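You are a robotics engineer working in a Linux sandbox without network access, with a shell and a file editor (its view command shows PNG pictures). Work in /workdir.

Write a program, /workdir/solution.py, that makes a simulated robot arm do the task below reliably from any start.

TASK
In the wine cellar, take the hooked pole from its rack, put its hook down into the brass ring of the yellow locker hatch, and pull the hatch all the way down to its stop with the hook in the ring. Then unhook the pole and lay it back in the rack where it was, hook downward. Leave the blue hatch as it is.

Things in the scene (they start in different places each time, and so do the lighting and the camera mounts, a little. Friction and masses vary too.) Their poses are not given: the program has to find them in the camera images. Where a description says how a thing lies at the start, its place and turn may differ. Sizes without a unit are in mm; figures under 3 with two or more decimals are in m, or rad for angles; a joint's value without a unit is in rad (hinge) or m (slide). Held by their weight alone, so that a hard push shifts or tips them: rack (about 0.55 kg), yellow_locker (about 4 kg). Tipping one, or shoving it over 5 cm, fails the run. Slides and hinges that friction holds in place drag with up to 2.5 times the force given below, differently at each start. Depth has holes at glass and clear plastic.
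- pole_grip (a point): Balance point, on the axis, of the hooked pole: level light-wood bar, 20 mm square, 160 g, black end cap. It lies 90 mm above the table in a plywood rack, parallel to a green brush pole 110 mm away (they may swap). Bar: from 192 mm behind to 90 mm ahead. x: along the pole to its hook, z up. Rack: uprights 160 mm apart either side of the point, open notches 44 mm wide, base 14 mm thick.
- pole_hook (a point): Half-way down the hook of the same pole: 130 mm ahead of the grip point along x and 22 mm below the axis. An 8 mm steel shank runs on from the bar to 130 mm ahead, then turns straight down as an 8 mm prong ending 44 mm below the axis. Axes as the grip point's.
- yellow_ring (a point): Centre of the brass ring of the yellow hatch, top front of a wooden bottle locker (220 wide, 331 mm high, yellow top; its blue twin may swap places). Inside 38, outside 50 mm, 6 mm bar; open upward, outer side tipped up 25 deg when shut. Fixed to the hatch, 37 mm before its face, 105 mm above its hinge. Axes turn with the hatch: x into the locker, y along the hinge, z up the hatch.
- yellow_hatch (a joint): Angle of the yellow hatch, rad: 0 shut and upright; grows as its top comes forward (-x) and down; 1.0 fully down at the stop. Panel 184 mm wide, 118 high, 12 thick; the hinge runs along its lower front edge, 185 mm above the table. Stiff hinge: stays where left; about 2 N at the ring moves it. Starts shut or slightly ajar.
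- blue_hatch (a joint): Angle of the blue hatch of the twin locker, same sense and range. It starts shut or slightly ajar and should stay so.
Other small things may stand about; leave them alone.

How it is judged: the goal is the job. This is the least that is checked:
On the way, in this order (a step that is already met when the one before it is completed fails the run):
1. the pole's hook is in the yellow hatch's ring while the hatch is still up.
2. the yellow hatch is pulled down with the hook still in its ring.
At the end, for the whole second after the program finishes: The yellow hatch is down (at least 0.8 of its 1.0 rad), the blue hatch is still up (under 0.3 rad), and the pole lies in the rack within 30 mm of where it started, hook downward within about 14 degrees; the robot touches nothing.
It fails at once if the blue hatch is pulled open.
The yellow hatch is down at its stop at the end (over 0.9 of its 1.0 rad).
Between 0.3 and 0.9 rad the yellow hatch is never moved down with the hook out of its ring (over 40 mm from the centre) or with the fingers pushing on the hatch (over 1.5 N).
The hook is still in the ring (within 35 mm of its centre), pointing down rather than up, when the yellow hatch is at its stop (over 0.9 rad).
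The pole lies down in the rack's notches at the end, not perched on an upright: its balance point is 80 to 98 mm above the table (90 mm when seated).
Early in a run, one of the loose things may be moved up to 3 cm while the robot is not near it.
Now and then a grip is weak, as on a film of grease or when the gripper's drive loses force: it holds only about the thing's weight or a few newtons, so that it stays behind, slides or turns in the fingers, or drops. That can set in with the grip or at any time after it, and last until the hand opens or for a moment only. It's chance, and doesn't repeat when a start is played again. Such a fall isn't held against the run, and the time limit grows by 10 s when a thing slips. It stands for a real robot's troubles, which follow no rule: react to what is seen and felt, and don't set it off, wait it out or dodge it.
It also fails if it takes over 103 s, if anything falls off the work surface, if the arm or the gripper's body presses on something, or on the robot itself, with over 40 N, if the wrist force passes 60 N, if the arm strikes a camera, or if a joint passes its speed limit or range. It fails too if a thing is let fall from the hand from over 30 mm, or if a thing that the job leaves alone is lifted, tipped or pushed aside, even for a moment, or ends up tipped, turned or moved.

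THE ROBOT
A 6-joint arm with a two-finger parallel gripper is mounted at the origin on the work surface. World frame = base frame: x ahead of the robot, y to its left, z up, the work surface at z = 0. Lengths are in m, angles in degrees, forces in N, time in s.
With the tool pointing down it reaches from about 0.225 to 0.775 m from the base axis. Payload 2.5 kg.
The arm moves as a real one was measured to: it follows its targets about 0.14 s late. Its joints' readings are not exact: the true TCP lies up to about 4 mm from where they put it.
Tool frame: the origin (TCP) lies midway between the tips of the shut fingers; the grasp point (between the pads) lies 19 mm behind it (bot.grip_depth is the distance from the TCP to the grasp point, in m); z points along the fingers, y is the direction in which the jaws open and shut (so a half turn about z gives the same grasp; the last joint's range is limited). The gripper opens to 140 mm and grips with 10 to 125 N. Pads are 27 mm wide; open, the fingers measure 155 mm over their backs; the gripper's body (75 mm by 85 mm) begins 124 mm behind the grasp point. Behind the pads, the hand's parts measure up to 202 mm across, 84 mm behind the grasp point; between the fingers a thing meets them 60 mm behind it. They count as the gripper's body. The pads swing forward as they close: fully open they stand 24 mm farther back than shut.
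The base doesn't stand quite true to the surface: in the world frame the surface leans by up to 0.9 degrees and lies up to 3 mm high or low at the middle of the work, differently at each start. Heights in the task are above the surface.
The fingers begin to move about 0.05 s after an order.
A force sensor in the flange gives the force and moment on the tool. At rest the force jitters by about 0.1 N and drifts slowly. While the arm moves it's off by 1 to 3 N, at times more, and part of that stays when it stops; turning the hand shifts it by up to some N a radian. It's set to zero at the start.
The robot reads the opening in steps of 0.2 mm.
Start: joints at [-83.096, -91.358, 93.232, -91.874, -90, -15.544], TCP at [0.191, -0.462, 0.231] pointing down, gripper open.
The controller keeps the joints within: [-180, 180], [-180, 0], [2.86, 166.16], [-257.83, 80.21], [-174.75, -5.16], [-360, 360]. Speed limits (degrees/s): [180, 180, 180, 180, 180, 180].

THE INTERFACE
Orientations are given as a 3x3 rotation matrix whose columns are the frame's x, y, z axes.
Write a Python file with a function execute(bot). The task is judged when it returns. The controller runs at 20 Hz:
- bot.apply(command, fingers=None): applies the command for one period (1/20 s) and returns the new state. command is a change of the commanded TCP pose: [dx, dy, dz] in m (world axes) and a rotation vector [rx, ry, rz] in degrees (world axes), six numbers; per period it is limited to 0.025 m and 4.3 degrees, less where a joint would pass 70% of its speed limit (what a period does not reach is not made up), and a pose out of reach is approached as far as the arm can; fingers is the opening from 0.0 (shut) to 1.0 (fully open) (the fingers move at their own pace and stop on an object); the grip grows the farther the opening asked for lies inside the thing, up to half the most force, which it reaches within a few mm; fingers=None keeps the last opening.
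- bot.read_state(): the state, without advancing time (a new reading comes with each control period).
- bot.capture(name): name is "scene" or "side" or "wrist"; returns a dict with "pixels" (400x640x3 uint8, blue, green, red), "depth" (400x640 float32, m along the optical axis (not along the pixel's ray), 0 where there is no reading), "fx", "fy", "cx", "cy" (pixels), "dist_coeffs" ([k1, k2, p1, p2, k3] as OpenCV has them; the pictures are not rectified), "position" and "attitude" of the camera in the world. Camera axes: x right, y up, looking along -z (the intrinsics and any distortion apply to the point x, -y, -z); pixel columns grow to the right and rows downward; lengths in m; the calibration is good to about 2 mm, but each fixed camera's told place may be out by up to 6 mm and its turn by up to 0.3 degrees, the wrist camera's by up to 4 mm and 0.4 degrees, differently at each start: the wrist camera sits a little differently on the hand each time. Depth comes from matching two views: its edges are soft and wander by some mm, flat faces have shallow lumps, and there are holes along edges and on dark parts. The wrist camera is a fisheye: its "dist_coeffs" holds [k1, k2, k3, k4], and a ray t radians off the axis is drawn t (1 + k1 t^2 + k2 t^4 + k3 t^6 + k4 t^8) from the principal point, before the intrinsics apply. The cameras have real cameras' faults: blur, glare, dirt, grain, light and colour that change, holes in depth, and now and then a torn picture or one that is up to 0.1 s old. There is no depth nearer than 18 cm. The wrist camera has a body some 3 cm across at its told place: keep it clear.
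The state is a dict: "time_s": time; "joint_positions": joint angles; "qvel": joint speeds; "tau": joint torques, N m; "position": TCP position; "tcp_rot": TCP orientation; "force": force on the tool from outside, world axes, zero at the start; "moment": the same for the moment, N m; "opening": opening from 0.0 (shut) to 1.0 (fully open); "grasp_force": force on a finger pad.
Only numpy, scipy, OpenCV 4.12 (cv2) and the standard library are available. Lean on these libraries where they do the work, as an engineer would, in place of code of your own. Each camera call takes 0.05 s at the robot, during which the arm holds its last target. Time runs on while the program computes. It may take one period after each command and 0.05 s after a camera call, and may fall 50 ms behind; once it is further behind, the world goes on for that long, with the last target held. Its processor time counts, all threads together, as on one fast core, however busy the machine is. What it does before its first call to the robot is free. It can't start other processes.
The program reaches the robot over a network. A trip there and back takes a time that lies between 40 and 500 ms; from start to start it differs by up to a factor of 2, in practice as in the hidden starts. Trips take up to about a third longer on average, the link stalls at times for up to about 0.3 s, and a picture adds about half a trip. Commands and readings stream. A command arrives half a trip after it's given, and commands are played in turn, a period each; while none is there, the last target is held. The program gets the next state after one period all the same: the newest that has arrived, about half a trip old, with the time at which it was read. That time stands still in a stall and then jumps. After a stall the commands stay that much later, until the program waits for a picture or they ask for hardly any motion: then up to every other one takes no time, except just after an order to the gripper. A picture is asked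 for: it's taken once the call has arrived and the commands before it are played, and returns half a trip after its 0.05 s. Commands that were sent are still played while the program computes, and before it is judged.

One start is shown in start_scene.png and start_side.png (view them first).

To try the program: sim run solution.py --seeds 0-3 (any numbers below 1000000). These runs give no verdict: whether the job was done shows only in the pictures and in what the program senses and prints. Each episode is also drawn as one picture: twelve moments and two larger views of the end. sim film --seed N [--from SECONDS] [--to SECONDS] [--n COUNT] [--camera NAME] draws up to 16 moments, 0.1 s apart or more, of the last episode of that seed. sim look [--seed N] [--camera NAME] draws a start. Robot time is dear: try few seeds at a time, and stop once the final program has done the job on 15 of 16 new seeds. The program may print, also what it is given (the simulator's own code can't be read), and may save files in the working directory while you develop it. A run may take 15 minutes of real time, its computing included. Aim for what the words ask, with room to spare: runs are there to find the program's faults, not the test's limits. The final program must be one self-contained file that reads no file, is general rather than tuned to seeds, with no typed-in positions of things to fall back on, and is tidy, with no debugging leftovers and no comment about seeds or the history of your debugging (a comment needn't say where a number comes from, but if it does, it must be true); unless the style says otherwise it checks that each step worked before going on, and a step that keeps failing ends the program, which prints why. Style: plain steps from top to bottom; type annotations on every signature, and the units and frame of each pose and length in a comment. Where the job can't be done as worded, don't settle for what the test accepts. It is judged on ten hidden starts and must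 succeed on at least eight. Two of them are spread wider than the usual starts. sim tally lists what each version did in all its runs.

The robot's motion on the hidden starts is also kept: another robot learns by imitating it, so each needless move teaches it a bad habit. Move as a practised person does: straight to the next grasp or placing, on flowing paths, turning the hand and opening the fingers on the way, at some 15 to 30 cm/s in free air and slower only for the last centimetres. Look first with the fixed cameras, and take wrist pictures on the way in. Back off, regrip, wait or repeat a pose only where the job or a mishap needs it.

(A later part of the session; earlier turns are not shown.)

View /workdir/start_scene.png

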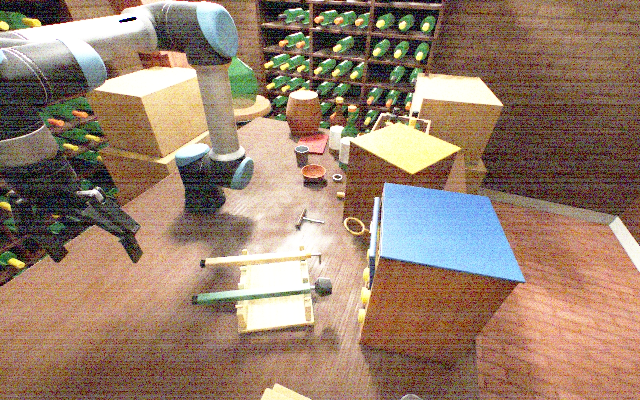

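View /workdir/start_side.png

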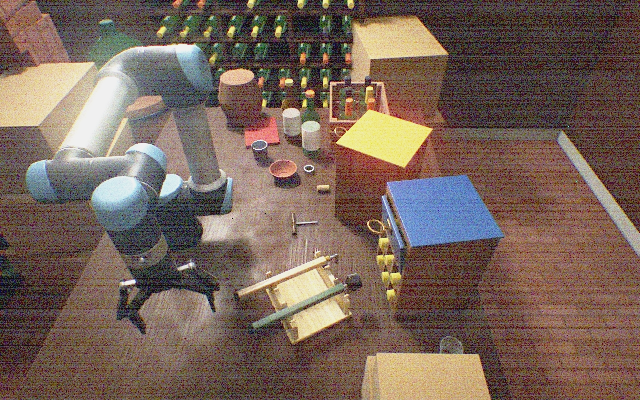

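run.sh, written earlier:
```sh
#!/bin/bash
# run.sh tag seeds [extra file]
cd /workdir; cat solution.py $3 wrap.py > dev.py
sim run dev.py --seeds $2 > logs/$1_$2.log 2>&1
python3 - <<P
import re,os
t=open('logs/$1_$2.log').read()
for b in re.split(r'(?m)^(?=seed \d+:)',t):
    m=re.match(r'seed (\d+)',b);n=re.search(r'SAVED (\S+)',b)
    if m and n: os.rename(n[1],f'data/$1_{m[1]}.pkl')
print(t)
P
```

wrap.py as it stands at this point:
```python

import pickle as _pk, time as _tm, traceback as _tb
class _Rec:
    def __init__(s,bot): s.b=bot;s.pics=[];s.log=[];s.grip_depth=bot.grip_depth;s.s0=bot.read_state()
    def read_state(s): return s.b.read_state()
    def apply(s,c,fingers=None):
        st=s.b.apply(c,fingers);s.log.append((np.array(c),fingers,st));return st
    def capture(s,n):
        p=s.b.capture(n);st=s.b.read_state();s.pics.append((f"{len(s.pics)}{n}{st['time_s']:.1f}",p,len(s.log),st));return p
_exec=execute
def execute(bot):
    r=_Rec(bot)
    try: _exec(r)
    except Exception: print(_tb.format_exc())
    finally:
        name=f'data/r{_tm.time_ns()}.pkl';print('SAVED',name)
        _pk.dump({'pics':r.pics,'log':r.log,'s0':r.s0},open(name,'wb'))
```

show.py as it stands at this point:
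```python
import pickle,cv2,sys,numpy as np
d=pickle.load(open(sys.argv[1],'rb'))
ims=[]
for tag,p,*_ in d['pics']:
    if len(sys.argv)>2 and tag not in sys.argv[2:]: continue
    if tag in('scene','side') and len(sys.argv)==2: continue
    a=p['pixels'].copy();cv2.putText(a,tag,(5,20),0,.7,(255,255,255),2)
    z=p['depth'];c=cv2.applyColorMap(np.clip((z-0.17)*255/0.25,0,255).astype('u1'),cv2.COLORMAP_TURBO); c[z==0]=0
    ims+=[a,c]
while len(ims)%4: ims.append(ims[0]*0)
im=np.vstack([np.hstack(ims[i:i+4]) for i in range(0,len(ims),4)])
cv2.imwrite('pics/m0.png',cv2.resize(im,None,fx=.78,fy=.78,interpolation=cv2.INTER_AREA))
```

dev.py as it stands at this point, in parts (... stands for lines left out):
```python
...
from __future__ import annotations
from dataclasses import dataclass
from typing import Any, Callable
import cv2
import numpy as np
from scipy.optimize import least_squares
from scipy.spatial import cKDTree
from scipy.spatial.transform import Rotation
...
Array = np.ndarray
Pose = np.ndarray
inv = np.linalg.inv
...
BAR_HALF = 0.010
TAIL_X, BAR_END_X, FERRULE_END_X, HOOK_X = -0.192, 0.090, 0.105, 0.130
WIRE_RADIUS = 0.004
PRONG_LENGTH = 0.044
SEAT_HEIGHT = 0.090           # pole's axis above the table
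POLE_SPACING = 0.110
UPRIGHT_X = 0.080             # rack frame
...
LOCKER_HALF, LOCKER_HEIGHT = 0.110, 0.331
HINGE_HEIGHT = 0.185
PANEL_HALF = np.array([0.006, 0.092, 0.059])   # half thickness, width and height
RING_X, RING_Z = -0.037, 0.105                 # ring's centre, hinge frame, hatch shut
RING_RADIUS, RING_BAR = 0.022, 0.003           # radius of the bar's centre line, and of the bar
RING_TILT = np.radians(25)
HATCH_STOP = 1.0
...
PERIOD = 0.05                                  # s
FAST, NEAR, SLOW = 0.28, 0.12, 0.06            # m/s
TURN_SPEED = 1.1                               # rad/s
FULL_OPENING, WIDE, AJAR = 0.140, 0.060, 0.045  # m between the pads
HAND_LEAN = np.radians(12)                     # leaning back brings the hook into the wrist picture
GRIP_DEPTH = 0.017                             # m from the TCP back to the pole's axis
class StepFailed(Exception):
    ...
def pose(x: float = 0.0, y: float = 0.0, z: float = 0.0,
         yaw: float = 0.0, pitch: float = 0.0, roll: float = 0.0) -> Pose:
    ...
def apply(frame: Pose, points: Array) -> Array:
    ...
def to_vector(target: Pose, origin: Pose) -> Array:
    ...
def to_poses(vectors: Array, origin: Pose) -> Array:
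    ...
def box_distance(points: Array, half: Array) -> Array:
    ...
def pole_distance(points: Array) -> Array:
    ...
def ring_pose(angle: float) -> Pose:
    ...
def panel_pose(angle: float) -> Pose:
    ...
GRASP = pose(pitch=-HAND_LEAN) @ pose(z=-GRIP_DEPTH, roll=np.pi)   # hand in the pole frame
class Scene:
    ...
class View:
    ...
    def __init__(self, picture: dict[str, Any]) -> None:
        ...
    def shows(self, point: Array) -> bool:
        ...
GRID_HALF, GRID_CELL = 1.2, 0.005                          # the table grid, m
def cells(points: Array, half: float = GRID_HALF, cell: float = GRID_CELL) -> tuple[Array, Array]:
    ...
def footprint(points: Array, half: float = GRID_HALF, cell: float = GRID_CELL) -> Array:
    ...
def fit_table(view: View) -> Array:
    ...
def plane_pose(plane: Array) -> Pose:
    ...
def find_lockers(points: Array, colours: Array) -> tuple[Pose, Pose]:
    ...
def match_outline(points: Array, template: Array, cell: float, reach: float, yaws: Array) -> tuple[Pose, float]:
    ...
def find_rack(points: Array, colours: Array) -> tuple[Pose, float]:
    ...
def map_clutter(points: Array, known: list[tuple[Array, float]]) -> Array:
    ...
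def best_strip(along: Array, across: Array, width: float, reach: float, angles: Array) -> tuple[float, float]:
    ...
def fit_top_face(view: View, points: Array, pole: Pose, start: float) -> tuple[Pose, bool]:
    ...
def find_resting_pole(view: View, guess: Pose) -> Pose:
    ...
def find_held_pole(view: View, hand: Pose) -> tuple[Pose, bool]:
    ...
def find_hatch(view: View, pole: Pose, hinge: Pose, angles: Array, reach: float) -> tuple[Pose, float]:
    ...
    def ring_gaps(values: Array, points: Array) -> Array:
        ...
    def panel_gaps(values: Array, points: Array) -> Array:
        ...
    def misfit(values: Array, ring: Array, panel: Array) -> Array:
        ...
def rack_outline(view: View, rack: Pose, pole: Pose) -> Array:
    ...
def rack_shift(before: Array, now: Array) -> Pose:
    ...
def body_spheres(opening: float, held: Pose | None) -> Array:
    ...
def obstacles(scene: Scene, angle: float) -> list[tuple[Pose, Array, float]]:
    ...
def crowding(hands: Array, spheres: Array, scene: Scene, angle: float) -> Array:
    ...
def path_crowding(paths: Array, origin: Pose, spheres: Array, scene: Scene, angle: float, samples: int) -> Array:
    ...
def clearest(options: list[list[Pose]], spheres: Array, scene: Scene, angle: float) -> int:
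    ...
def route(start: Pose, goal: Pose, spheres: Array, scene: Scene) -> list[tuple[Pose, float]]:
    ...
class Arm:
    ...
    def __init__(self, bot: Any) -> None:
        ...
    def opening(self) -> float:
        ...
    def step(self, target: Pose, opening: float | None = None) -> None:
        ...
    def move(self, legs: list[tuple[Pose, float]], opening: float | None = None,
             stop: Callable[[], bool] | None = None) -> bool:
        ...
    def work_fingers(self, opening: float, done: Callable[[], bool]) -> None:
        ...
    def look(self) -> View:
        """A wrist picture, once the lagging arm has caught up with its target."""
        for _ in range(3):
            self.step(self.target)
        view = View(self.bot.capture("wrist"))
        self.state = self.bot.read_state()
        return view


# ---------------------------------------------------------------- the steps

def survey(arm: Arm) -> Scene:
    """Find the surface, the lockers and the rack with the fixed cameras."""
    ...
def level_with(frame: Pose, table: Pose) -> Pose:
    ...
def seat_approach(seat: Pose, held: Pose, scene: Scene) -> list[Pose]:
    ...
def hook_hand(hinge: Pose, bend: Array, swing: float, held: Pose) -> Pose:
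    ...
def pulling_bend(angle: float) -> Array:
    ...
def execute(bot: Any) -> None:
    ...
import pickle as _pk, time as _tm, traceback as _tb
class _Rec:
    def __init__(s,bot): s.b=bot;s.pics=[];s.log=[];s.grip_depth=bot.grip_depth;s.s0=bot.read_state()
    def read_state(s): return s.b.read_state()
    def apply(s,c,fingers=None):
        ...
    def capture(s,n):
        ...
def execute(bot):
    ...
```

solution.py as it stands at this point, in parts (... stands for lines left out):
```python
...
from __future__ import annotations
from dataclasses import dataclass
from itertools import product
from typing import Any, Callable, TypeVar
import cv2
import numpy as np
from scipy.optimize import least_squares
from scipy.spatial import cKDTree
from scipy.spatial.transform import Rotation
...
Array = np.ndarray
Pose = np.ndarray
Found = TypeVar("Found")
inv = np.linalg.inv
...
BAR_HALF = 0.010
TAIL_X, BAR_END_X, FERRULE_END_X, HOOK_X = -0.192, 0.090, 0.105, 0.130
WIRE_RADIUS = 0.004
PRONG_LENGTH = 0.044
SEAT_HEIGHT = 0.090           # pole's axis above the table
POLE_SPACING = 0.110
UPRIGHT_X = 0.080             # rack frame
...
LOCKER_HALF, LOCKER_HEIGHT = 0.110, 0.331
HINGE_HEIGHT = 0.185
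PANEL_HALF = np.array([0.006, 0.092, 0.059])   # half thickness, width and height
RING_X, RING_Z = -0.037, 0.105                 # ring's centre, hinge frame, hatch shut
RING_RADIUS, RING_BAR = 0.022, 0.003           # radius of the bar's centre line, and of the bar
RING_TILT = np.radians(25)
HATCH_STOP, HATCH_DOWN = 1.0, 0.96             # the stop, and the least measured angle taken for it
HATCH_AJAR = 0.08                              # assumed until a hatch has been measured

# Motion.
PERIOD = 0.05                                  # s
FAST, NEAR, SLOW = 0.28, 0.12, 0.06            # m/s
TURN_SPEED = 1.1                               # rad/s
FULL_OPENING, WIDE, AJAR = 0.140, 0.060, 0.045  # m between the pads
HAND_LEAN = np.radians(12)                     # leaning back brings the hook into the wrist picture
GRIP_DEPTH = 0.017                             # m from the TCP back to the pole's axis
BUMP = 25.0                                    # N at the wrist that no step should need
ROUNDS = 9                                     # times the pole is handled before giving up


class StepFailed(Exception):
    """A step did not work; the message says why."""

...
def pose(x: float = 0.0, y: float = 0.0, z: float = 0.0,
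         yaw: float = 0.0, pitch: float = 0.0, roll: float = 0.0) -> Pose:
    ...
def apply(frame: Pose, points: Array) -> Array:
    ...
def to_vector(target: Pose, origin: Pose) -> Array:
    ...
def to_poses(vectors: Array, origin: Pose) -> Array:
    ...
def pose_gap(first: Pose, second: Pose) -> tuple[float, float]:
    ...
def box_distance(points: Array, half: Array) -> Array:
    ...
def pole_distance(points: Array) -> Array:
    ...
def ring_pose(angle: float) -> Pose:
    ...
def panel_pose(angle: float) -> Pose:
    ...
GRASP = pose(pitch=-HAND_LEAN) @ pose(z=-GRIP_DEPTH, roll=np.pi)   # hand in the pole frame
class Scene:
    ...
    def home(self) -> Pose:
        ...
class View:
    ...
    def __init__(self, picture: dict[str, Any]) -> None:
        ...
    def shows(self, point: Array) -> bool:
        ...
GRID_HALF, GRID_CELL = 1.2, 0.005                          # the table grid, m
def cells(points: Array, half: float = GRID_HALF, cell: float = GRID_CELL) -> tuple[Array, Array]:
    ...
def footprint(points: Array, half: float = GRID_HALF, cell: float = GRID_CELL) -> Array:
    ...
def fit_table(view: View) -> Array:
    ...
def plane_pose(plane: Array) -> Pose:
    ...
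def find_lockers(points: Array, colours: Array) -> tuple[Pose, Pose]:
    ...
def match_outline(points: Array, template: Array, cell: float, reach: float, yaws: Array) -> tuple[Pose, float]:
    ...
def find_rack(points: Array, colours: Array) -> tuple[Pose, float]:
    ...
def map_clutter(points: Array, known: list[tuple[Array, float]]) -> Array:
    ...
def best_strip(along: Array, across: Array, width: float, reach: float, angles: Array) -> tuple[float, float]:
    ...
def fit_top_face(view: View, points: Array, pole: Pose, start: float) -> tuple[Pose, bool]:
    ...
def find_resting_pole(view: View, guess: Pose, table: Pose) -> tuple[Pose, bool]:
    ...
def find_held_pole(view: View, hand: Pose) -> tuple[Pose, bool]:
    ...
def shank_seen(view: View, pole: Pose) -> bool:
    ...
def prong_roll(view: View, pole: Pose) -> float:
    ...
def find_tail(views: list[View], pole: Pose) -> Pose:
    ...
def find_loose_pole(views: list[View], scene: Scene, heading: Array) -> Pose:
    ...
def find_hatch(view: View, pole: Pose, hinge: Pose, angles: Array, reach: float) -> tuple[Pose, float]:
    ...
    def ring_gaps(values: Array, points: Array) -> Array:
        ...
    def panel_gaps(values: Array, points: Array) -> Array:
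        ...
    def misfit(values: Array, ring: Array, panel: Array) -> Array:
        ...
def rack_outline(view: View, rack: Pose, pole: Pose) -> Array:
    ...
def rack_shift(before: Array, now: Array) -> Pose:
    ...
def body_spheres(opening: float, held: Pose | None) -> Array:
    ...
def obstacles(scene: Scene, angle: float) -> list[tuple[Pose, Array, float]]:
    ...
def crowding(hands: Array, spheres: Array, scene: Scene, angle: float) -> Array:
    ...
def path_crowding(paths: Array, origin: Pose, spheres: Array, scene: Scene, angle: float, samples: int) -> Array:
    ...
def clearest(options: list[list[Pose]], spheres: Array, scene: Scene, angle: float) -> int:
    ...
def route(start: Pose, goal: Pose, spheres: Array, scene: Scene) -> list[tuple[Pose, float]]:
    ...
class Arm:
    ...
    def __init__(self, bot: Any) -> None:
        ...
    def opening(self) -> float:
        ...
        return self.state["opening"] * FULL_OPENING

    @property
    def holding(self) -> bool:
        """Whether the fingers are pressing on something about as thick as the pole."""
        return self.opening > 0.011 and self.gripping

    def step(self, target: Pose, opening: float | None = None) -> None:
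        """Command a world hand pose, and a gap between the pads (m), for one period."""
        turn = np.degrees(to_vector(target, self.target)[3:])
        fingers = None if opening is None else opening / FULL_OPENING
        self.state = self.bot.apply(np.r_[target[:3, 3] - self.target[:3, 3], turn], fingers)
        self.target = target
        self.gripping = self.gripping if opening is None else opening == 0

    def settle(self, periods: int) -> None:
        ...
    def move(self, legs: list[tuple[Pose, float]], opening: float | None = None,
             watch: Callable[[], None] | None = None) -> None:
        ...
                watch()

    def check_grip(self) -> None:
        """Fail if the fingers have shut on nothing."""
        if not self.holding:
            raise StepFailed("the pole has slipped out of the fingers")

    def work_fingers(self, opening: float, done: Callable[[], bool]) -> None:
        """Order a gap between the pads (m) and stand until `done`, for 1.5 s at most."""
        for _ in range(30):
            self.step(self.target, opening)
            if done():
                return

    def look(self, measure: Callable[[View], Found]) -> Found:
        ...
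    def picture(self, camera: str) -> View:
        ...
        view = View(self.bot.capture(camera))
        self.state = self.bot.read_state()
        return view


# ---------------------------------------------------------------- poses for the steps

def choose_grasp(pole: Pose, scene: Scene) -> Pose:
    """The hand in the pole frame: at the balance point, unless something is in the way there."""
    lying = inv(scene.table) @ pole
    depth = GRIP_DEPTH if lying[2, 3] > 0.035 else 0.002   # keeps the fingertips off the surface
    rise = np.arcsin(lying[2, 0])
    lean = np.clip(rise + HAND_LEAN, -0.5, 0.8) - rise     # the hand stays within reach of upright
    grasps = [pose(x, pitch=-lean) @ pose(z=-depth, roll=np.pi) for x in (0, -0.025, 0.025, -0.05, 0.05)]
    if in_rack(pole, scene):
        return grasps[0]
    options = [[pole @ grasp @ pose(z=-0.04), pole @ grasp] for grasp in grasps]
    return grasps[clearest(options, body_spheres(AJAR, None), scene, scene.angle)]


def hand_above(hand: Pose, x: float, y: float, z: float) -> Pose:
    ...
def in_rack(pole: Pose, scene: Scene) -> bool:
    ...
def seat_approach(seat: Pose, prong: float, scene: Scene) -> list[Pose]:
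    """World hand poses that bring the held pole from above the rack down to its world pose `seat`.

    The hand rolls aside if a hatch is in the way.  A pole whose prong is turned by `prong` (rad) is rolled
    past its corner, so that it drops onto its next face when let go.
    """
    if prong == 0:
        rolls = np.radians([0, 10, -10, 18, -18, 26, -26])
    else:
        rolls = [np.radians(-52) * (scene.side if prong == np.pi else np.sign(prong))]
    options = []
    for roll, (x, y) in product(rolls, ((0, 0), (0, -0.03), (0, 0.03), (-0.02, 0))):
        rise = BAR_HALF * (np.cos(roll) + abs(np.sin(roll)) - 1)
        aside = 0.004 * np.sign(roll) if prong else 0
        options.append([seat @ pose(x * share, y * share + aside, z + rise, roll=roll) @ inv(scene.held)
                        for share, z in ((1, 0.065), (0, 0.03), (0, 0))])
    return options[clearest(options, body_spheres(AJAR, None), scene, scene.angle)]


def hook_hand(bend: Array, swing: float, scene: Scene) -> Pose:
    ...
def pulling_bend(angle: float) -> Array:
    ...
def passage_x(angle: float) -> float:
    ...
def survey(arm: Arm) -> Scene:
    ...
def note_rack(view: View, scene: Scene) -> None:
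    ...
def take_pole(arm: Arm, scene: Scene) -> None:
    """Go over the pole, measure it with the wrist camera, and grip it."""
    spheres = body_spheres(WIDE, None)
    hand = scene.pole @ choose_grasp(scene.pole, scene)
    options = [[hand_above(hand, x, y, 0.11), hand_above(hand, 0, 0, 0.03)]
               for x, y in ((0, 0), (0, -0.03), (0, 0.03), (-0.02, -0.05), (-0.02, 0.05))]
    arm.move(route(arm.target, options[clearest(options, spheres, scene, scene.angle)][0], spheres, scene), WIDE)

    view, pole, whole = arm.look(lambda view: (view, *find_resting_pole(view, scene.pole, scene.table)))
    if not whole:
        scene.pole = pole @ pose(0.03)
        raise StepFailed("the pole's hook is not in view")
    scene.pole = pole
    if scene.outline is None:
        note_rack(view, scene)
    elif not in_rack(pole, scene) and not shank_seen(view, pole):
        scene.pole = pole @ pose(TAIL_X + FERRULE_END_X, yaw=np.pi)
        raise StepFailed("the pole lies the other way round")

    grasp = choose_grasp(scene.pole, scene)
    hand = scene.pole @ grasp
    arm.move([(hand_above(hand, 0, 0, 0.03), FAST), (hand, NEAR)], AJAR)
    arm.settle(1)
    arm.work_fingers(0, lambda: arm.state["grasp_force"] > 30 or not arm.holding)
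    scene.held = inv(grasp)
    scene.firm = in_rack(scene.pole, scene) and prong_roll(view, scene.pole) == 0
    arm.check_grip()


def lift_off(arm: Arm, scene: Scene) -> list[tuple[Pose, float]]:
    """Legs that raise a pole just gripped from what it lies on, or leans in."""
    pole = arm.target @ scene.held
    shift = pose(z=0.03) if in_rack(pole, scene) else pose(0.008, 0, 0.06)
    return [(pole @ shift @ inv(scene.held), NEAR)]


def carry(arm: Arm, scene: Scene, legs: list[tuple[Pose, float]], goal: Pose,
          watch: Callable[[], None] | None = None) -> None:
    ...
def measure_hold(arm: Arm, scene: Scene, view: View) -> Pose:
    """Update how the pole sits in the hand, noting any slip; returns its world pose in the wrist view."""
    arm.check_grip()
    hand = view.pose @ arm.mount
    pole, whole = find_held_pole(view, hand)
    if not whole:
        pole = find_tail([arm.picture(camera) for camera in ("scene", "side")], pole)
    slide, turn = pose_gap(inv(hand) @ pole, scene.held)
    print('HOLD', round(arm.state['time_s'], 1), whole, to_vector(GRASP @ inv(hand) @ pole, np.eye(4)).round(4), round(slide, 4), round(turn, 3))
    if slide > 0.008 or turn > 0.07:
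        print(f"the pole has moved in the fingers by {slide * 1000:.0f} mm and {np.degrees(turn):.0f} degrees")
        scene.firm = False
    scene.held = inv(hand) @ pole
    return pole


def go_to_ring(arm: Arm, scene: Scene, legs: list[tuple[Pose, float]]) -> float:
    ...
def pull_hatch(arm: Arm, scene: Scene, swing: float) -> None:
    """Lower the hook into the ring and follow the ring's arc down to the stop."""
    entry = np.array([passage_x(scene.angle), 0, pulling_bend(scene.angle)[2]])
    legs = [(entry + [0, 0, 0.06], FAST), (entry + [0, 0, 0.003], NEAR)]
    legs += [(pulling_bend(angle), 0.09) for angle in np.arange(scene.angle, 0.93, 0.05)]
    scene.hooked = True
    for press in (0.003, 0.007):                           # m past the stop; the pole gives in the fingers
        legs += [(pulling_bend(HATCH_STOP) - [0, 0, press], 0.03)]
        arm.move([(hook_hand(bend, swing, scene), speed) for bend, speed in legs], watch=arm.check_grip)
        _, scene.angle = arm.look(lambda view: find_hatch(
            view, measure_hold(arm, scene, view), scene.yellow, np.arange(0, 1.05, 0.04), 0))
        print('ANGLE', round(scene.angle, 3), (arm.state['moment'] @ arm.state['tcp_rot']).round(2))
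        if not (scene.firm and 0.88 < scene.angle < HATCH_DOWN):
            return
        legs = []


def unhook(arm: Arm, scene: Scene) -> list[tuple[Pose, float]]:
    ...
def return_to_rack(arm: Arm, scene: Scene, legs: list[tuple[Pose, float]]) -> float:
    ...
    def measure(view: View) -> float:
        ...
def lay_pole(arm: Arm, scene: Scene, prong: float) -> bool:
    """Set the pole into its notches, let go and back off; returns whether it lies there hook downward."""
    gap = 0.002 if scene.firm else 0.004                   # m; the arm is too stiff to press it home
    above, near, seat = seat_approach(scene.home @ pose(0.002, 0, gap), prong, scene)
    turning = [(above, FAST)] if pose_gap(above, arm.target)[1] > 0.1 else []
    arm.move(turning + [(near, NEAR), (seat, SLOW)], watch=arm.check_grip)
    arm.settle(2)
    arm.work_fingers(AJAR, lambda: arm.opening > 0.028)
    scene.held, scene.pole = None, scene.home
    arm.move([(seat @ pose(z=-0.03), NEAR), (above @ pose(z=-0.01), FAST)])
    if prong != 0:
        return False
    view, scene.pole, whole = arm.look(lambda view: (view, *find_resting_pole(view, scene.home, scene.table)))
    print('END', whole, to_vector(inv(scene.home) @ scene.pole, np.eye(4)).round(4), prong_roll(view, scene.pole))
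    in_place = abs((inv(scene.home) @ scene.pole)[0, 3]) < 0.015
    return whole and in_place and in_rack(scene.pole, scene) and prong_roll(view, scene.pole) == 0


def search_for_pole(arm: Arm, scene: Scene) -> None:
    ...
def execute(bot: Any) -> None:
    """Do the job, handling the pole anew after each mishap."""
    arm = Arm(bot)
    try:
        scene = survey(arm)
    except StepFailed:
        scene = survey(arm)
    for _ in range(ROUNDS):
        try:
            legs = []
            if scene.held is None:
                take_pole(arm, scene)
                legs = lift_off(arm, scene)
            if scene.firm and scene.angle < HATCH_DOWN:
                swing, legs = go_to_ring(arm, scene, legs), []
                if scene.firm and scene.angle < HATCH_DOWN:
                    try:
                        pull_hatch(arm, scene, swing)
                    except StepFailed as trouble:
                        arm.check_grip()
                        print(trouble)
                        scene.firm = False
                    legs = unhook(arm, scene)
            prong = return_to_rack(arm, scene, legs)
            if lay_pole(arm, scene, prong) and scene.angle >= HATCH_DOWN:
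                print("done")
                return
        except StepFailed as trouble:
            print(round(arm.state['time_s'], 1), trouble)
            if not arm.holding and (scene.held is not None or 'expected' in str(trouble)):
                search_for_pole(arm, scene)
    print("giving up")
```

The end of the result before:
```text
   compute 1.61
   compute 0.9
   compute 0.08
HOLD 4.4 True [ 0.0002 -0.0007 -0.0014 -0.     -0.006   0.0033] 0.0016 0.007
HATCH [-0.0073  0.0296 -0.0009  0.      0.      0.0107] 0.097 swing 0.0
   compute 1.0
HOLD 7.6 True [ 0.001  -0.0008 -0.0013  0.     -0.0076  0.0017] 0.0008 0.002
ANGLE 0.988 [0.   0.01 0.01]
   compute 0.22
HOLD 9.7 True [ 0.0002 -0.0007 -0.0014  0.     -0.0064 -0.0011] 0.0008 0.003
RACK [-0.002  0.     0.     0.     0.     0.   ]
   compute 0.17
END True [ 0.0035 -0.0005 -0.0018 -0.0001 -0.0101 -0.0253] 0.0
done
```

```bash
cd /workdir; sed -i "s|print('SAVED',name)|print('SAVED',name,'real',round(_tm.time()-t0),'pics',len(r.pics))|; s|    r=_Rec(bot)|    r=_Rec(bot);t0=_tm.time()|" wrap.py; time ./run.sh b 10,0,1,3
```

```text
seed 10: ran (18.52 s, 0.98 s of it while the program computed)
  peaks (forces smoothed over 0.04 s; joint_speed as a share of its limit): {'wrist_N': 7.53, 'joint_speed': 0.38}
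  printed:
    HOLD 7.6 True [ 0.      0.0033 -0.0005 -0.      0.0024  0.0012] 0.0034 0.003
    HATCH [ 0.0016 -0.0234  0.0012  0.     -0.      0.0287] 0.146 swing 0.0
    HOLD 11.1 True [ 0.0002  0.0037 -0.0005  0.0001 -0.0093 -0.0043] 0.0004 0.013
    ANGLE 1.0 [ 0.26  0.08 -0.15]
    HOLD 13.9 True [ 0.      0.0032 -0.0007  0.     -0.0004  0.0039] 0.0006 0.012
    RACK [0. 0. 0. 0. 0. 0.]
    END True [ 0.001   0.0007 -0.0001  0.      0.0004 -0.0015] 0.0
    done
    SAVED data/r1799218535011843011.pkl real 333 pics 8
seed 0: refused: the simulator gave no answer (it ran too long, or crashed on this scene)
seed 1: ran (22.51 s, 1.61 s of it while the program computed)
  peaks (forces smoothed over 0.04 s; joint_speed as a share of its limit): {'wrist_N': 7.09, 'joint_speed': 0.23}
  printed:
    HOLD 9.7 True [ 0.0015  0.0038 -0.0009  0.     -0.0007  0.0009] 0.0042 0.001
    HATCH [ 0.0172 -0.0028 -0.0006 -0.     -0.     -0.0077] 0.002 swing 0.0
    HOLD 13.8 True [ 0.0012  0.004  -0.0008  0.     -0.013  -0.0038] 0.0004 0.013
    ANGLE 0.994 [ 0.26  0.22 -0.17]
    HOLD 17.2 True [ 0.0015  0.0038 -0.0009 -0.     -0.0004 -0.0019] 0.0004 0.013
    RACK [0. 0. 0. 0. 0. 0.]
    END True [ 0.0005 -0.0001 -0.0002  0.     -0.0012  0.004 ] 0.0
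    done
    SAVED data/r1799218534286990822.pkl real 332 pics 8
seed 3: refused: the simulator gave no answer (it ran too long, or crashed on this scene)
seed 1 drawn, picture: /workdir/pics/film_21_1.png
seed 10 drawn, picture: /workdir/pics/film_21_10.png
4 run; prints shown for 2 of 4 runs


real	13m18.411s
user	0m0.482s
sys	0m0.270s
```

```bash
cd /workdir; (sleep 100; free -m; uptime) & time ./run.sh b 0,3; time ./run.sh b 4,5
```

```text
               total        used        free      shared  buff/cache   available
Mem:            8019        2308        5557          13         387        5711
Swap:              0           0           0
 07:05:07 up  1:05,  0 users,  load average: 2.18, 2.56, 2.13
seed 0: ran (21.1 s, 1.04 s of it while the program computed)
  peaks (forces smoothed over 0.04 s; joint_speed as a share of its limit): {'wrist_N': 5.47, 'joint_speed': 0.43}
  printed:
    HOLD 8.7 True [ 0.0005 -0.0002 -0.0003  0.     -0.0023  0.0042] 0.0006 0.005
    HATCH [ 0.0074 -0.0091  0.0011  0.     -0.     -0.0074] 0.138 swing 0.0
    HOLD 12.6 True [ 0.0012 -0.0001 -0.0002 -0.     -0.0107  0.0007] 0.0007 0.009
    ANGLE 1.0 [ 0.01 -0.03 -0.05]
    HOLD 16.0 True [ 0.0005 -0.     -0.0003 -0.     -0.0012 -0.0017] 0.0007 0.01
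    RACK [ 0.     -0.002   0.      0.      0.      0.0175]
    END True [ 0.0015  0.0001 -0.      0.     -0.002   0.0043] 0.0
    done
    SAVED data/r1799219550754615046.pkl real 539 pics 8
seed 3: ran (22.81 s, 1.87 s of it while the program computed)
  peaks (forces smoothed over 0.04 s; joint_speed as a share of its limit): {'wrist_N': 4.48, 'joint_speed': 0.36}
  printed:
    HOLD 9.4 True [ 0.001   0.0007 -0.0005 -0.      0.0006  0.0014] 0.0013 0.002
    HATCH [-0.002   0.0068  0.0027 -0.      0.      0.0251] 0.017 swing 0.0
    HOLD 13.3 True [ 0.0012  0.0008 -0.0003  0.     -0.0111 -0.0026] 0.0002 0.012
    ANGLE 0.996 [ 0.16  0.12 -0.05]
    HOLD 17.9 True [ 0.001   0.0008 -0.0005  0.      0.0015 -0.0017] 0.0002 0.013
    RACK [0. 0. 0. 0. 0. 0.]
    END True [ 0.001   0.0004  0.      0.      0.0031 -0.001 ] 0.0
    done
    SAVED data/r1799219541460466398.pkl real 530 pics 8
seed 0 drawn, picture: /workdir/pics/film_24_0.png
seed 3 drawn, picture: /workdir/pics/film_24_3.png
2 run

seed 4: ran (20.09 s, 1.21 s of it while the program computed)
  peaks (forces smoothed over 0.04 s; joint_speed as a share of its limit): {'wrist_N': 6.34, 'joint_speed': 0.24}
  printed:
    HOLD 8.1 True [ 0.0017  0.0011 -0.0004  0.0001 -0.0051 -0.0055] 0.0021 0.008
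    HATCH [ 0.0207 -0.0032  0.0015 -0.     -0.      0.0106] 0.082 swing 0.0
    HOLD 12.0 True [ 0.0022  0.0011 -0.0004  0.     -0.0176 -0.0049] 0.0005 0.013
    ANGLE 0.995 [ 0.11  0.25 -0.06]
    HOLD 15.2 True [ 0.002   0.001  -0.0004 -0.     -0.0054 -0.0037] 0.0002 0.012
    RACK [0. 0. 0. 0. 0. 0.]
    END True [ 0.0005  0.     -0.     -0.0001 -0.0052  0.0024] 0.0
    done
    SAVED data/r1799220181888432509.pkl real 235 pics 8
seed 5: ran (23.92 s, 1.48 s of it while the program computed)
  peaks (forces smoothed over 0.04 s; joint_speed as a share of its limit): {'wrist_N': 6.14, 'joint_speed': 0.3}
  printed:
    HOLD 9.9 True [-0.     -0.0001 -0.0008 -0.     -0.0056 -0.0032] 0.0008 0.006
    HATCH [ 0.003   0.0114  0.0004  0.      0.     -0.0239] 0.153 swing 0.0
    HOLD 13.8 True [ 0.0007 -0.0001 -0.0008  0.     -0.0144 -0.0025] 0.0007 0.009
    ANGLE 0.999 [-0.08 -0.08 -0.14]
    HOLD 18.7 True [ 0.     -0.0001 -0.0009 -0.     -0.0056 -0.0055] 0.0007 0.009
    RACK [0. 0. 0. 0. 0. 0.]
    END True [ 0.002   0.0001 -0.0001 -0.     -0.0045 -0.0032] 0.0
    done
    SAVED data/r1799220178156702908.pkl real 231 pics 8
seed 4 drawn, picture: /workdir/pics/film_26_4.png
seed 5 drawn, picture: /workdir/pics/film_26_5.png
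2 run


real	15m36.873s
user	0m0.116s
sys	0m0.156s

real	6m41.948s
user	0m0.080s
sys	0m0.077s
```

```bash
cd /workdir; cat > inj.py <<'E'

import os as _os, json as _js
class _Inj:
    """dev only: lets go of the pole behind the program's back. case = [wrist pictures taken, steps after, steps long, gap mm]"""
    def __init__(s,bot):
        s.b=bot;s.n=0;s.k=0;s.f=None
        for i,c in enumerate(_js.load(open('cases.json'))):
            try: _os.close(_os.open(f'logs/lock{i}',_os.O_CREAT|_os.O_EXCL));s.c=c;break
            except OSError: pass
        print('CASE',s.c)
    def read_state(s): return s.b.read_state()
    def capture(s,n):
        if n=='wrist': s.n+=1;s.k=0
        return s.b.capture(n)
    def apply(s,c,fingers=None):
        s.k+=1;s.f=s.f if fingers is None else fingers
        n,k,l,g=s.c
        if s.n==n and s.k==k: print('INJECT',s.b.read_state()['time_s'],s.b.read_state()['position'])
        return s.b.apply(c,g/140 if s.n==n and k<=s.k<k+l else s.f)
_exec0=execute
def execute(bot): _exec0(_Inj(bot))
E
python3 - <<'E'
import pickle
for s in(4,5,10):
    d=pickle.load(open(f'/workdir/data/b_{s}.pkl','rb'));print([(p[0],p[2]) for p in d['pics']],[i for i,l in enumerate(d['log']) if l[1]==0][-1])
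E
echo '[[2,56,5,24],[3,30,5,24]]' > cases.json; rm -f logs/lock*; time ./run.sh i 4,5 inj.py
```

```text
[('0wrist0.3', 0), ('1scene0.9', 0), ('2side1.4', 0), ('3wrist3.7', 32), ('4wrist8.1', 107), ('5wrist12.0', 170), ('6wrist15.2', 218), ('7wrist18.6', 272)] 63
[('0wrist0.6', 0), ('1scene1.2', 0), ('2side1.8', 0), ('3wrist4.2', 28), ('4wrist9.9', 126), ('5wrist13.8', 188), ('6wrist18.7', 267), ('7wrist22.3', 322)] 57
[('0wrist0.2', 0), ('1scene0.6', 0), ('2side0.9', 0), ('3wrist3.6', 44), ('4wrist7.6', 112), ('5wrist11.1', 171), ('6wrist13.9', 213), ('7wrist17.0', 265)] 75
seed 4: ran (40.68 s, 2.37 s of it while the program computed)
  peaks (forces smoothed over 0.04 s; joint_speed as a share of its limit): {'wrist_N': 5.82, 'joint_speed': 0.43}
  printed:
    CASE [3, 30, 5, 24]
    HOLD 8.1 True [ 0.0015  0.001  -0.0004 -0.     -0.0064 -0.0035] 0.0018 0.007
    HATCH [ 0.0208 -0.0026  0.0017 -0.     -0.      0.0131] 0.083 swing 0.0
    INJECT 9.85 [0.55168338 0.02849877 0.29002981]
    10.5 the pole has slipped out of the fingers
    LOOSE [ 0.609 -0.063  0.012  0.006  0.014 -0.807]
    HOLD 19.1 True [ 0.005   0.0009 -0.015  -0.      0.0004  0.0017] 0.0021 0.002
    RACK [0. 0. 0. 0. 0. 0.]
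    HOLD 28.8 True [ 0.0005  0.0008 -0.0003 -0.      0.0005 -0.0002] 0.001 0.001
    HATCH [-0.0011 -0.0004 -0.0006  0.      0.      0.0005] 0.31 swing 0.0
    HOLD 32.3 True [ 0.0012  0.001  -0.0002  0.     -0.0126 -0.0012] 0.0007 0.013
    ANGLE 0.992 [ 0.14  0.32 -0.07]
    HOLD 35.5 True [ 0.0015  0.0006 -0.0002 -0.      0.0021  0.0045] 0.0005 0.016
    RACK [0. 0. 0. 0. 0. 0.]
    END True [ 0.0005  0.0005 -0.     -0.0001 -0.0054 -0.003 ] 0.0
    done
    SAVED data/r1799220579546250873.pkl real 213 pics 15
seed 5: ran (85.91 s, 2.96 s of it while the program computed)
  peaks (forces smoothed over 0.04 s; joint_speed as a share of its limit): {'wrist_N': 7.97, 'joint_speed': 0.4}
  printed:
    CASE [2, 56, 5, 24]
    INJECT 7.125 [ 0.41864236 -0.37503283  0.14220221]
    8.0 the pole has slipped out of the fingers
    LOOSE [ 0.444 -0.138  0.011  0.    -0.01   0.015]
    HOLD 17.8 True [ 0.0055  0.0002 -0.0157  0.      0.0002 -0.0089] 0.0026 0.009
    RACK [0. 0. 0. 0. 0. 0.]
    HOLD 26.6 True [-0.0005 -0.     -0.0009 -0.     -0.0022 -0.0102] 0.001 0.01
    RACK [0. 0. 0. 0. 0. 0.]
    HOLD 35.5 True [-0.0005 -0.0001 -0.0007 -0.     -0.0007 -0.0034] 0.0008 0.003
    RACK [0. 0. 0. 0. 0. 0.]
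    HOLD 44.6 True [-0.     -0.0001 -0.0007 -0.     -0.     -0.0047] 0.0007 0.005
    RACK [0. 0. 0. 0. 0. 0.]
    HOLD 53.6 True [ 0.     -0.0002 -0.0007  0.      0.0006 -0.0043] 0.0008 0.004
    RACK [0. 0. 0. 0. 0. 0.]
    HOLD 62.5 True [ 0.001  -0.0003 -0.0006 -0.      0.0003  0.0002] 0.0012 0.0
    RACK [0. 0. 0. 0. 0. 0.]
    HOLD 71.3 True [ 0.0005 -0.0003 -0.0007  0.      0.0017 -0.0022] 0.0009 0.003
    RACK [0. 0. 0. 0. 0. 0.]
    HOLD 80.5 True [ 0.     -0.0001 -0.0007 -0.     -0.001  -0.0056] 0.0007 0.006
    RACK [0. 0. 0. 0. 0. 0.]
    giving up
    SAVED data/r1799220620487455803.pkl real 254 pics 23
seed 4 drawn, picture: /workdir/pics/film_28_4.png
seed 5 drawn, picture: /workdir/pics/film_28_5.png
2 run


real	10m6.857s
user	0m0.074s
sys	0m0.051s
```

```bash
cd /workdir; cat > show.py <<'E'
import pickle,cv2,sys,numpy as np
d=pickle.load(open(sys.argv[1],'rb'))
ims=[]
for i in sys.argv[2:]:
    tag,p,*_=d['pics'][int(i.rstrip('d'))]
    a=p['pixels'].copy()
    if i.endswith('d'):
        z=p['depth'];a=cv2.applyColorMap(np.clip((z-0.17)*255/0.25,0,255).astype('u1'),cv2.COLORMAP_TURBO); a[z==0]=0
    cv2.putText(a,tag,(5,20),0,.7,(255,255,255),2);ims.append(a)
while len(ims)%3: ims.append(ims[0]*0)
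im=np.vstack([np.hstack(ims[i:i+3]) for i in range(0,len(ims),3)])
cv2.imwrite('pics/m0.png',cv2.resize(im,None,fx=.8,fy=.8,interpolation=cv2.INTER_AREA))
E
python3 show.py data/i_5.pkl 6 7 8 9 10 10d 11 12 12d
```

View /workdir/pics/m0.png

View /workdir/pics/film_28_4.png

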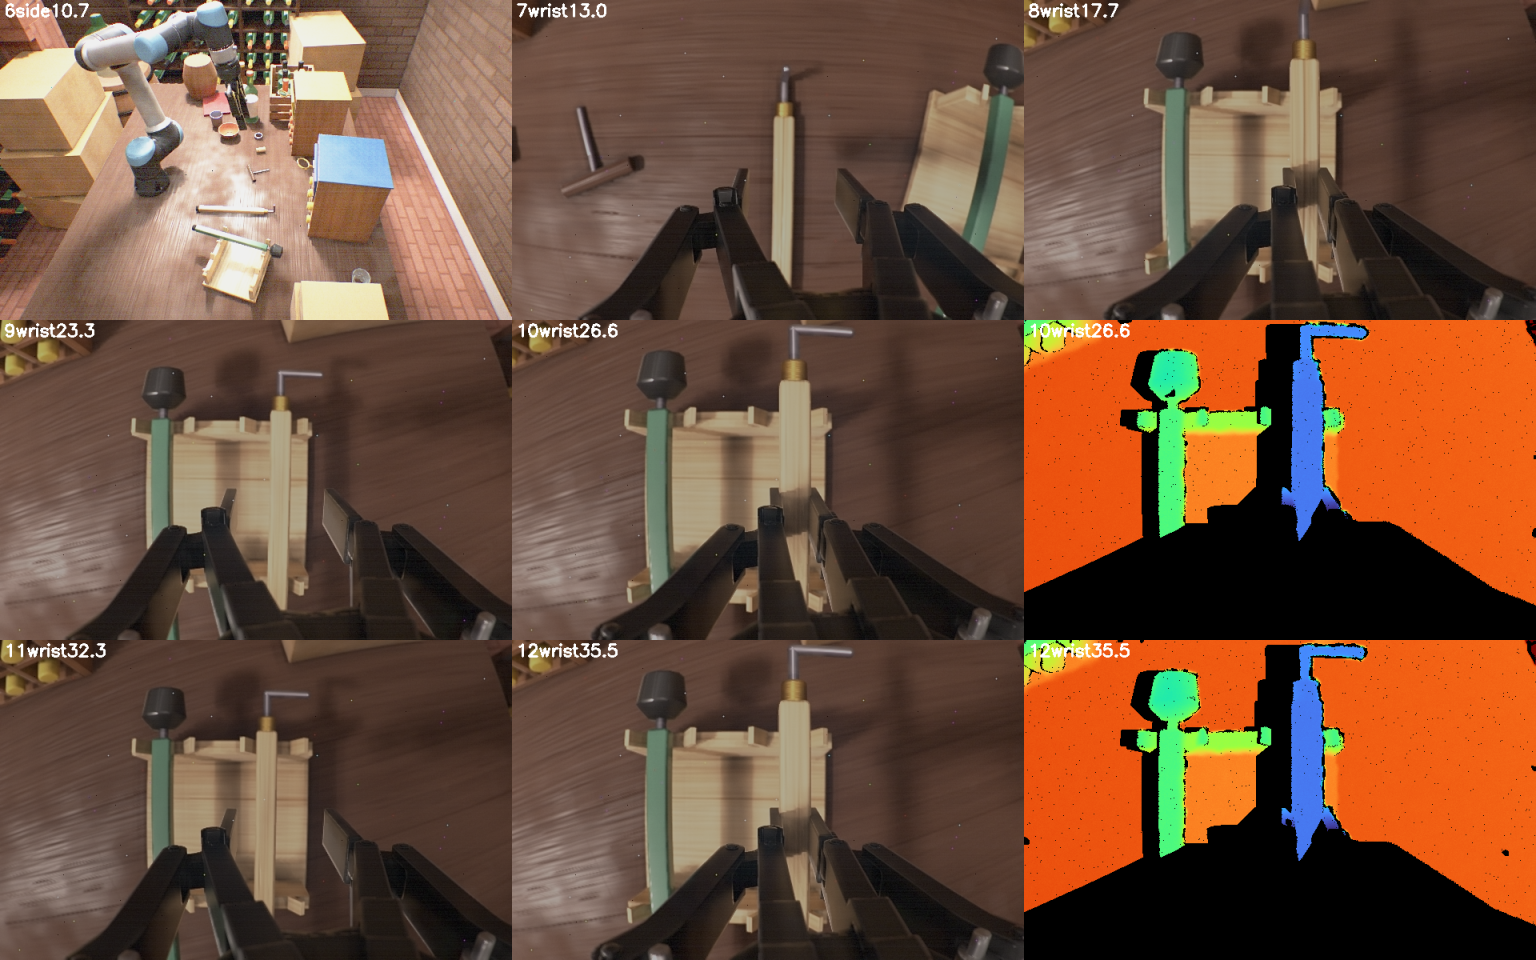

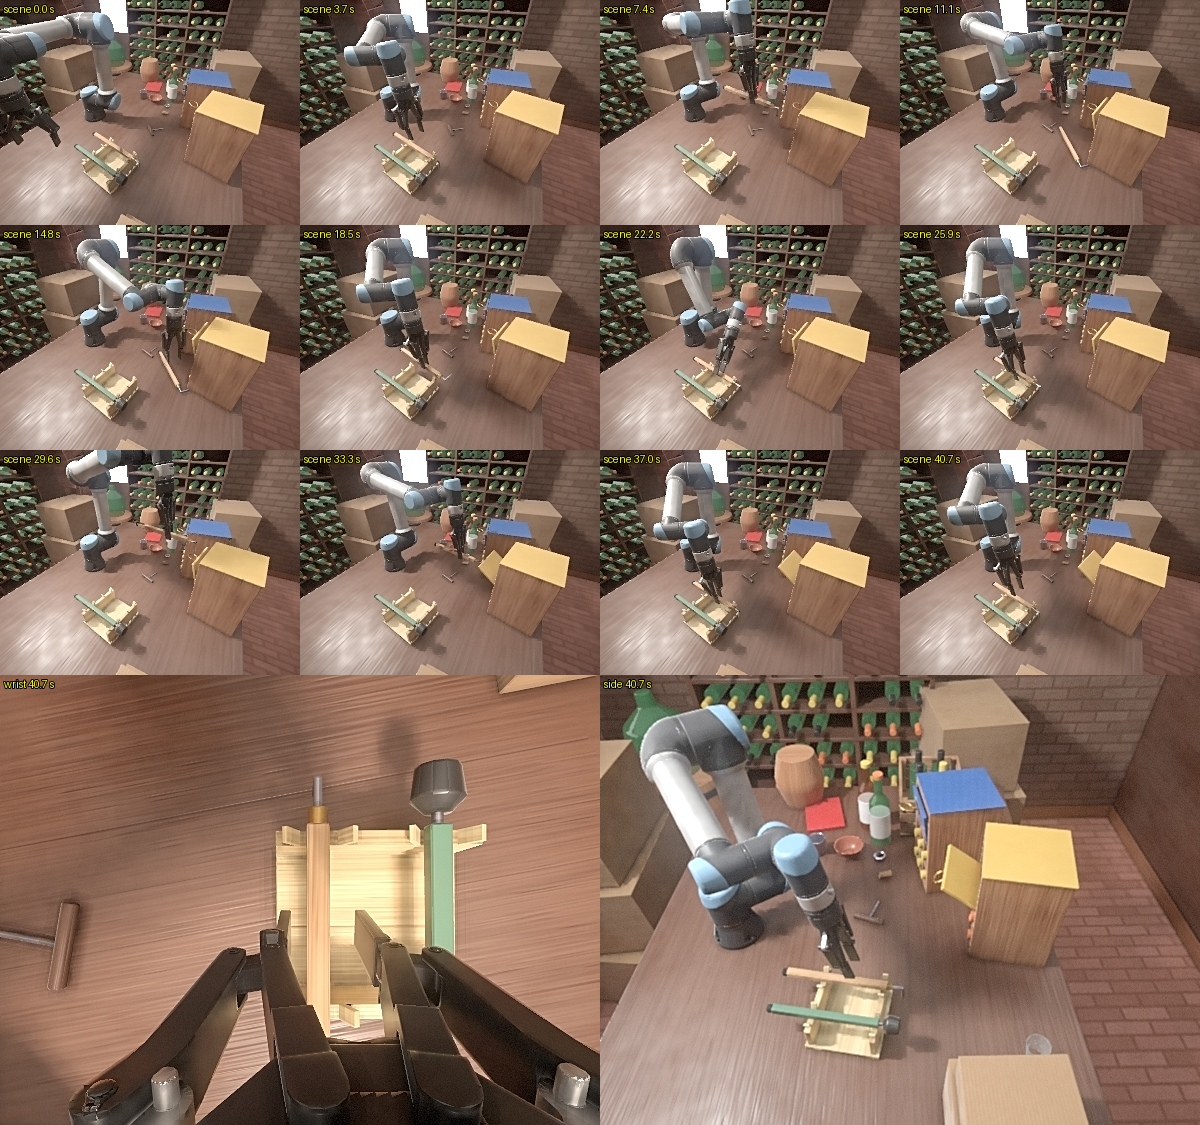

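```bash
cd /workdir; cat > ed.py <<'E'
class F:
    def __init__(s,n): s.n=n;s.s=open(n).read()
    def rep(s,a,b):
        assert s.s.count(a)==1,(a,s.s.count(a))
        s.s=s.s.replace(a,b)
    def between(s,a,b,new):
        i=s.s.index(a);j=s.s.index(b,i) if b else len(s.s);s.s=s.s[:i]+new+s.s[j:]
    def save(s): open(s.n,'w').write(s.s)
E
python3 - <<'E'
from ed import F
f=F('solution.py')
f.between('def choose_grasp','    rise = np.arcsin','''def choose_grasp(pole: Pose, prong: float, scene: Scene) -> Pose:
    """The hand in the pole frame: at the balance point, unless something is in the way there.

    Only the fingertips are used on the table, and on a pole that has to be rolled over (`prong`, rad).
    """
    lying = inv(scene.table) @ pole
    depth = GRIP_DEPTH if lying[2, 3] > 0.035 and prong == 0 else TIP_DEPTH
''')
f.rep("GRIP_DEPTH = 0.017                             # m","GRIP_DEPTH, TIP_DEPTH = 0.017, 0.002           # m")
f.rep("BUMP = 25.0 ","FIRM_GRIP = 25.0                               # N on a pad; a sound grip has more than twice this\nBUMP = 25.0 ")
f.rep("choose_grasp(scene.pole, scene)\n    options","choose_grasp(scene.pole, 0, scene)\n    options")
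f.rep("    grasp = choose_grasp(scene.pole, scene)","    prong = prong_roll(view, scene.pole)\n    grasp = choose_grasp(scene.pole, prong, scene)")
f.between('    arm.work_fingers(0,','\n\ndef lift_off','''    for _ in range(3):
        arm.work_fingers(0, lambda: arm.squeezing or not arm.holding)
        if arm.squeezing or not arm.holding:
            break
        print("the grip is weak; gripping again")
        arm.work_fingers(AJAR, lambda: arm.opening > 0.028)
    if not (arm.holding and arm.squeezing):
        arm.move([(hand_above(hand, 0, 0, 0.04), NEAR)], WIDE)
        raise StepFailed("the fingers got no hold of the pole")
    scene.held, scene.firm = inv(grasp), in_rack(scene.pole, scene) and prong == 0
''')
f.rep('''    def step(self''','''    @property
    def squeezing(self) -> bool:
        """Whether the pads press as hard as they should."""
        return self.state["grasp_force"] > FIRM_GRIP

    def step(self''')
f.rep('''    def work_fingers''','''    def check_squeeze(self) -> None:
        """Fail if the grip has lost its force."""
        if not self.squeezing:
            raise StepFailed("the grip has gone weak")

    def work_fingers''')
f.rep("for bend, speed in legs], watch=arm.check_grip)","for bend, speed in legs], watch=arm.check_squeeze)")
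f.rep("        rolls = [np.radians(-52) * (scene.side if prong == np.pi else np.sign(prong))]","""        towards = scene.side if prong == np.pi else np.sign(prong)      # the side that the hand goes down on
        rolls = [-towards * np.radians(60 if towards == scene.side else 53)]   # less over the brush pole""")
f.rep("gap = 0.002 if scene.firm else 0.004   ","gap = 0.002 if scene.firm or prong else 0.004")
f.rep("    arm.work_fingers(AJAR, lambda: arm.opening > 0.028)\n    scene.held, scene.pole","    arm.work_fingers(0.036 if prong else AJAR, lambda: arm.opening > 0.028)\n    scene.held, scene.pole")
f.rep("        scene.firm = False\n    scene.held = inv(hand) @ pole","        scene.firm = False\n    scene.held = inv(hand) @ pole")
f.save()
f=F('inj.py')
f.rep("        n,k,l,g=s.c\n","        n,k,l,g=s.c[:4]\n        if s.n==n and s.k==k and not s.left: s.left=l\n        if s.f: s.left=0\n        s.left=max(0,s.left-1)\n")
f.rep("s.b=bot;","s.b=bot;s.left=0;")
f.rep("return s.b.apply(c,g/140 if s.n==n and k<=s.k<k+l else s.f)","return s.lie(s.b.apply(c,g/140 if s.left else s.f))\n    def lie(s,st):\n        st=dict(st);st['true_force']=st['grasp_force']\n        if s.c[4] and not s.f and .11<st['opening']<.16 and (s.left or s.was): st['grasp_force']=62.\n        s.was=12 if s.left else max(0,s.was-1)\n        return st\n    was=0")
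f.rep("return s.b.read_state()\n","return s.lie(s.b.read_state()) if hasattr(s,'c') else s.b.read_state()\n")
f.save()
E
echo '[[3,3,9999,19.8,1],[3,3,9999,19.5,1]]' > cases.json; rm -f logs/lock*; time ./run.sh w 6,7 inj.py
```

```text
seed 6: ran (33.11 s, 2.23 s of it while the program computed)
  peaks (forces smoothed over 0.04 s; joint_speed as a share of its limit): {'wrist_N': 6.45, 'joint_speed': 0.29}
  printed:
    CASE [3, 3, 9999, 19.5, 1]
    HOLD 7.8 True [-0.0005 -0.0006 -0.001  -0.      0.0038  0.0073] 0.0013 0.008
    HATCH [ 0.0194 -0.0007 -0.0003  0.      0.      0.0108] 0.018 swing 0.0
    INJECT 8.0917 [ 0.50354642 -0.17844695  0.37815179]
    HOLD 11.6 True [ 2.000e-04 -4.000e-04 -7.000e-04 -6.000e-04 -2.081e-01  5.700e-03] 0.0008 0.212
    the pole has moved in the fingers by 1 mm and 12 degrees
    HOLD 12.2 True [-0.0008 -0.0004 -0.0008 -0.0006 -0.2076  0.0054] 0.001 0.001
    the yellow ring is not seen
    HOLD 14.6 True [ 2.000e-04 -5.000e-04 -6.000e-04 -4.000e-04 -2.052e-01  3.500e-03] 0.001 0.003
    RACK [0. 0. 0. 0. 0. 0.]
    END True [ 0.0025  0.0008 -0.0002  0.      0.0034 -0.0039] 0.0
    HOLD 22.9 True [ 0.001  -0.0005 -0.0009 -0.      0.      0.0048] 0.0014 0.005
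    HATCH [0.0009 0.0005 0.0005 0.     0.     0.0103] 0.678 swing 0.0
    HOLD 25.8 True [ 0.0012 -0.0003 -0.0008 -0.     -0.0105  0.0004] 0.0003 0.011
    ANGLE 0.999 [ 0.22 -0.    0.  ]
    HOLD 28.3 True [ 0.001  -0.0006 -0.0009 -0.      0.0004  0.0041] 0.0004 0.012
    RACK [0. 0. 0. 0. 0. 0.]
    END True [ 0.0005  0.0003 -0.0001 -0.      0.0035  0.0062] 0.0
    done
    SAVED data/r1799221440995430004.pkl real 410 pics 14
seed 7: ran (41.37 s, 3.04 s of it while the program computed)
  peaks (forces smoothed over 0.04 s; joint_speed as a share of its limit): {'wrist_N': 5.77, 'joint_speed': 0.27}
  printed:
    CASE [3, 3, 9999, 19.8, 1]
    HOLD 10.0 True [ 0.0005  0.0016 -0.0011 -0.      0.0017  0.0024] 0.002 0.003
    HATCH [-0.016  -0.0015  0.0006  0.      0.      0.0187] 0.086 swing 0.0
    INJECT 10.6417 [0.52613095 0.1061585  0.37888762]
    HOLD 14.3 True [ 0.0016  0.0018 -0.0005 -0.0013 -0.2374  0.0107] 0.0013 0.239
    the pole has moved in the fingers by 1 mm and 14 degrees
    HOLD 14.9 True [ 0.0021  0.0016 -0.0005 -0.0015 -0.2416  0.0124] 0.0006 0.004
    the yellow ring is not seen
    HOLD 19.1 True [ 0.0014  0.0019 -0.0007 -0.0003 -0.2321  0.0023] 0.0007 0.014
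    RACK [0. 0. 0. 0. 0. 0.]
    END True [ 0.003   0.     -0.0002  0.      0.0037  0.0041] 0.0
    HOLD 29.2 True [ 0.      0.002  -0.0011  0.      0.0017 -0.0027] 0.0023 0.003
    HATCH [-0.0008  0.0014 -0.0006  0.     -0.      0.0122] 0.759 swing 0.0
    HOLD 32.2 True [-0.0005  0.0017 -0.0011 -0.     -0.0076  0.0015] 0.0006 0.01
    ANGLE 1.0 [ 0.21 -0.02 -0.1 ]
    HOLD 36.2 True [-0.      0.0017 -0.0012 -0.      0.0009  0.0018] 0.0005 0.008
    RACK [0. 0. 0. 0. 0. 0.]
    END True [ 0.001   0.0003 -0.0002 -0.      0.0035 -0.0068] 0.0
    done
    SAVED data/r1799221435175337155.pkl real 404 pics 14
seed 6 drawn, picture: /workdir/pics/film_30_6.png
seed 7 drawn, picture: /workdir/pics/film_30_7.png
2 run


real	12m1.822s
user	0m0.082s
sys	0m0.082s
```

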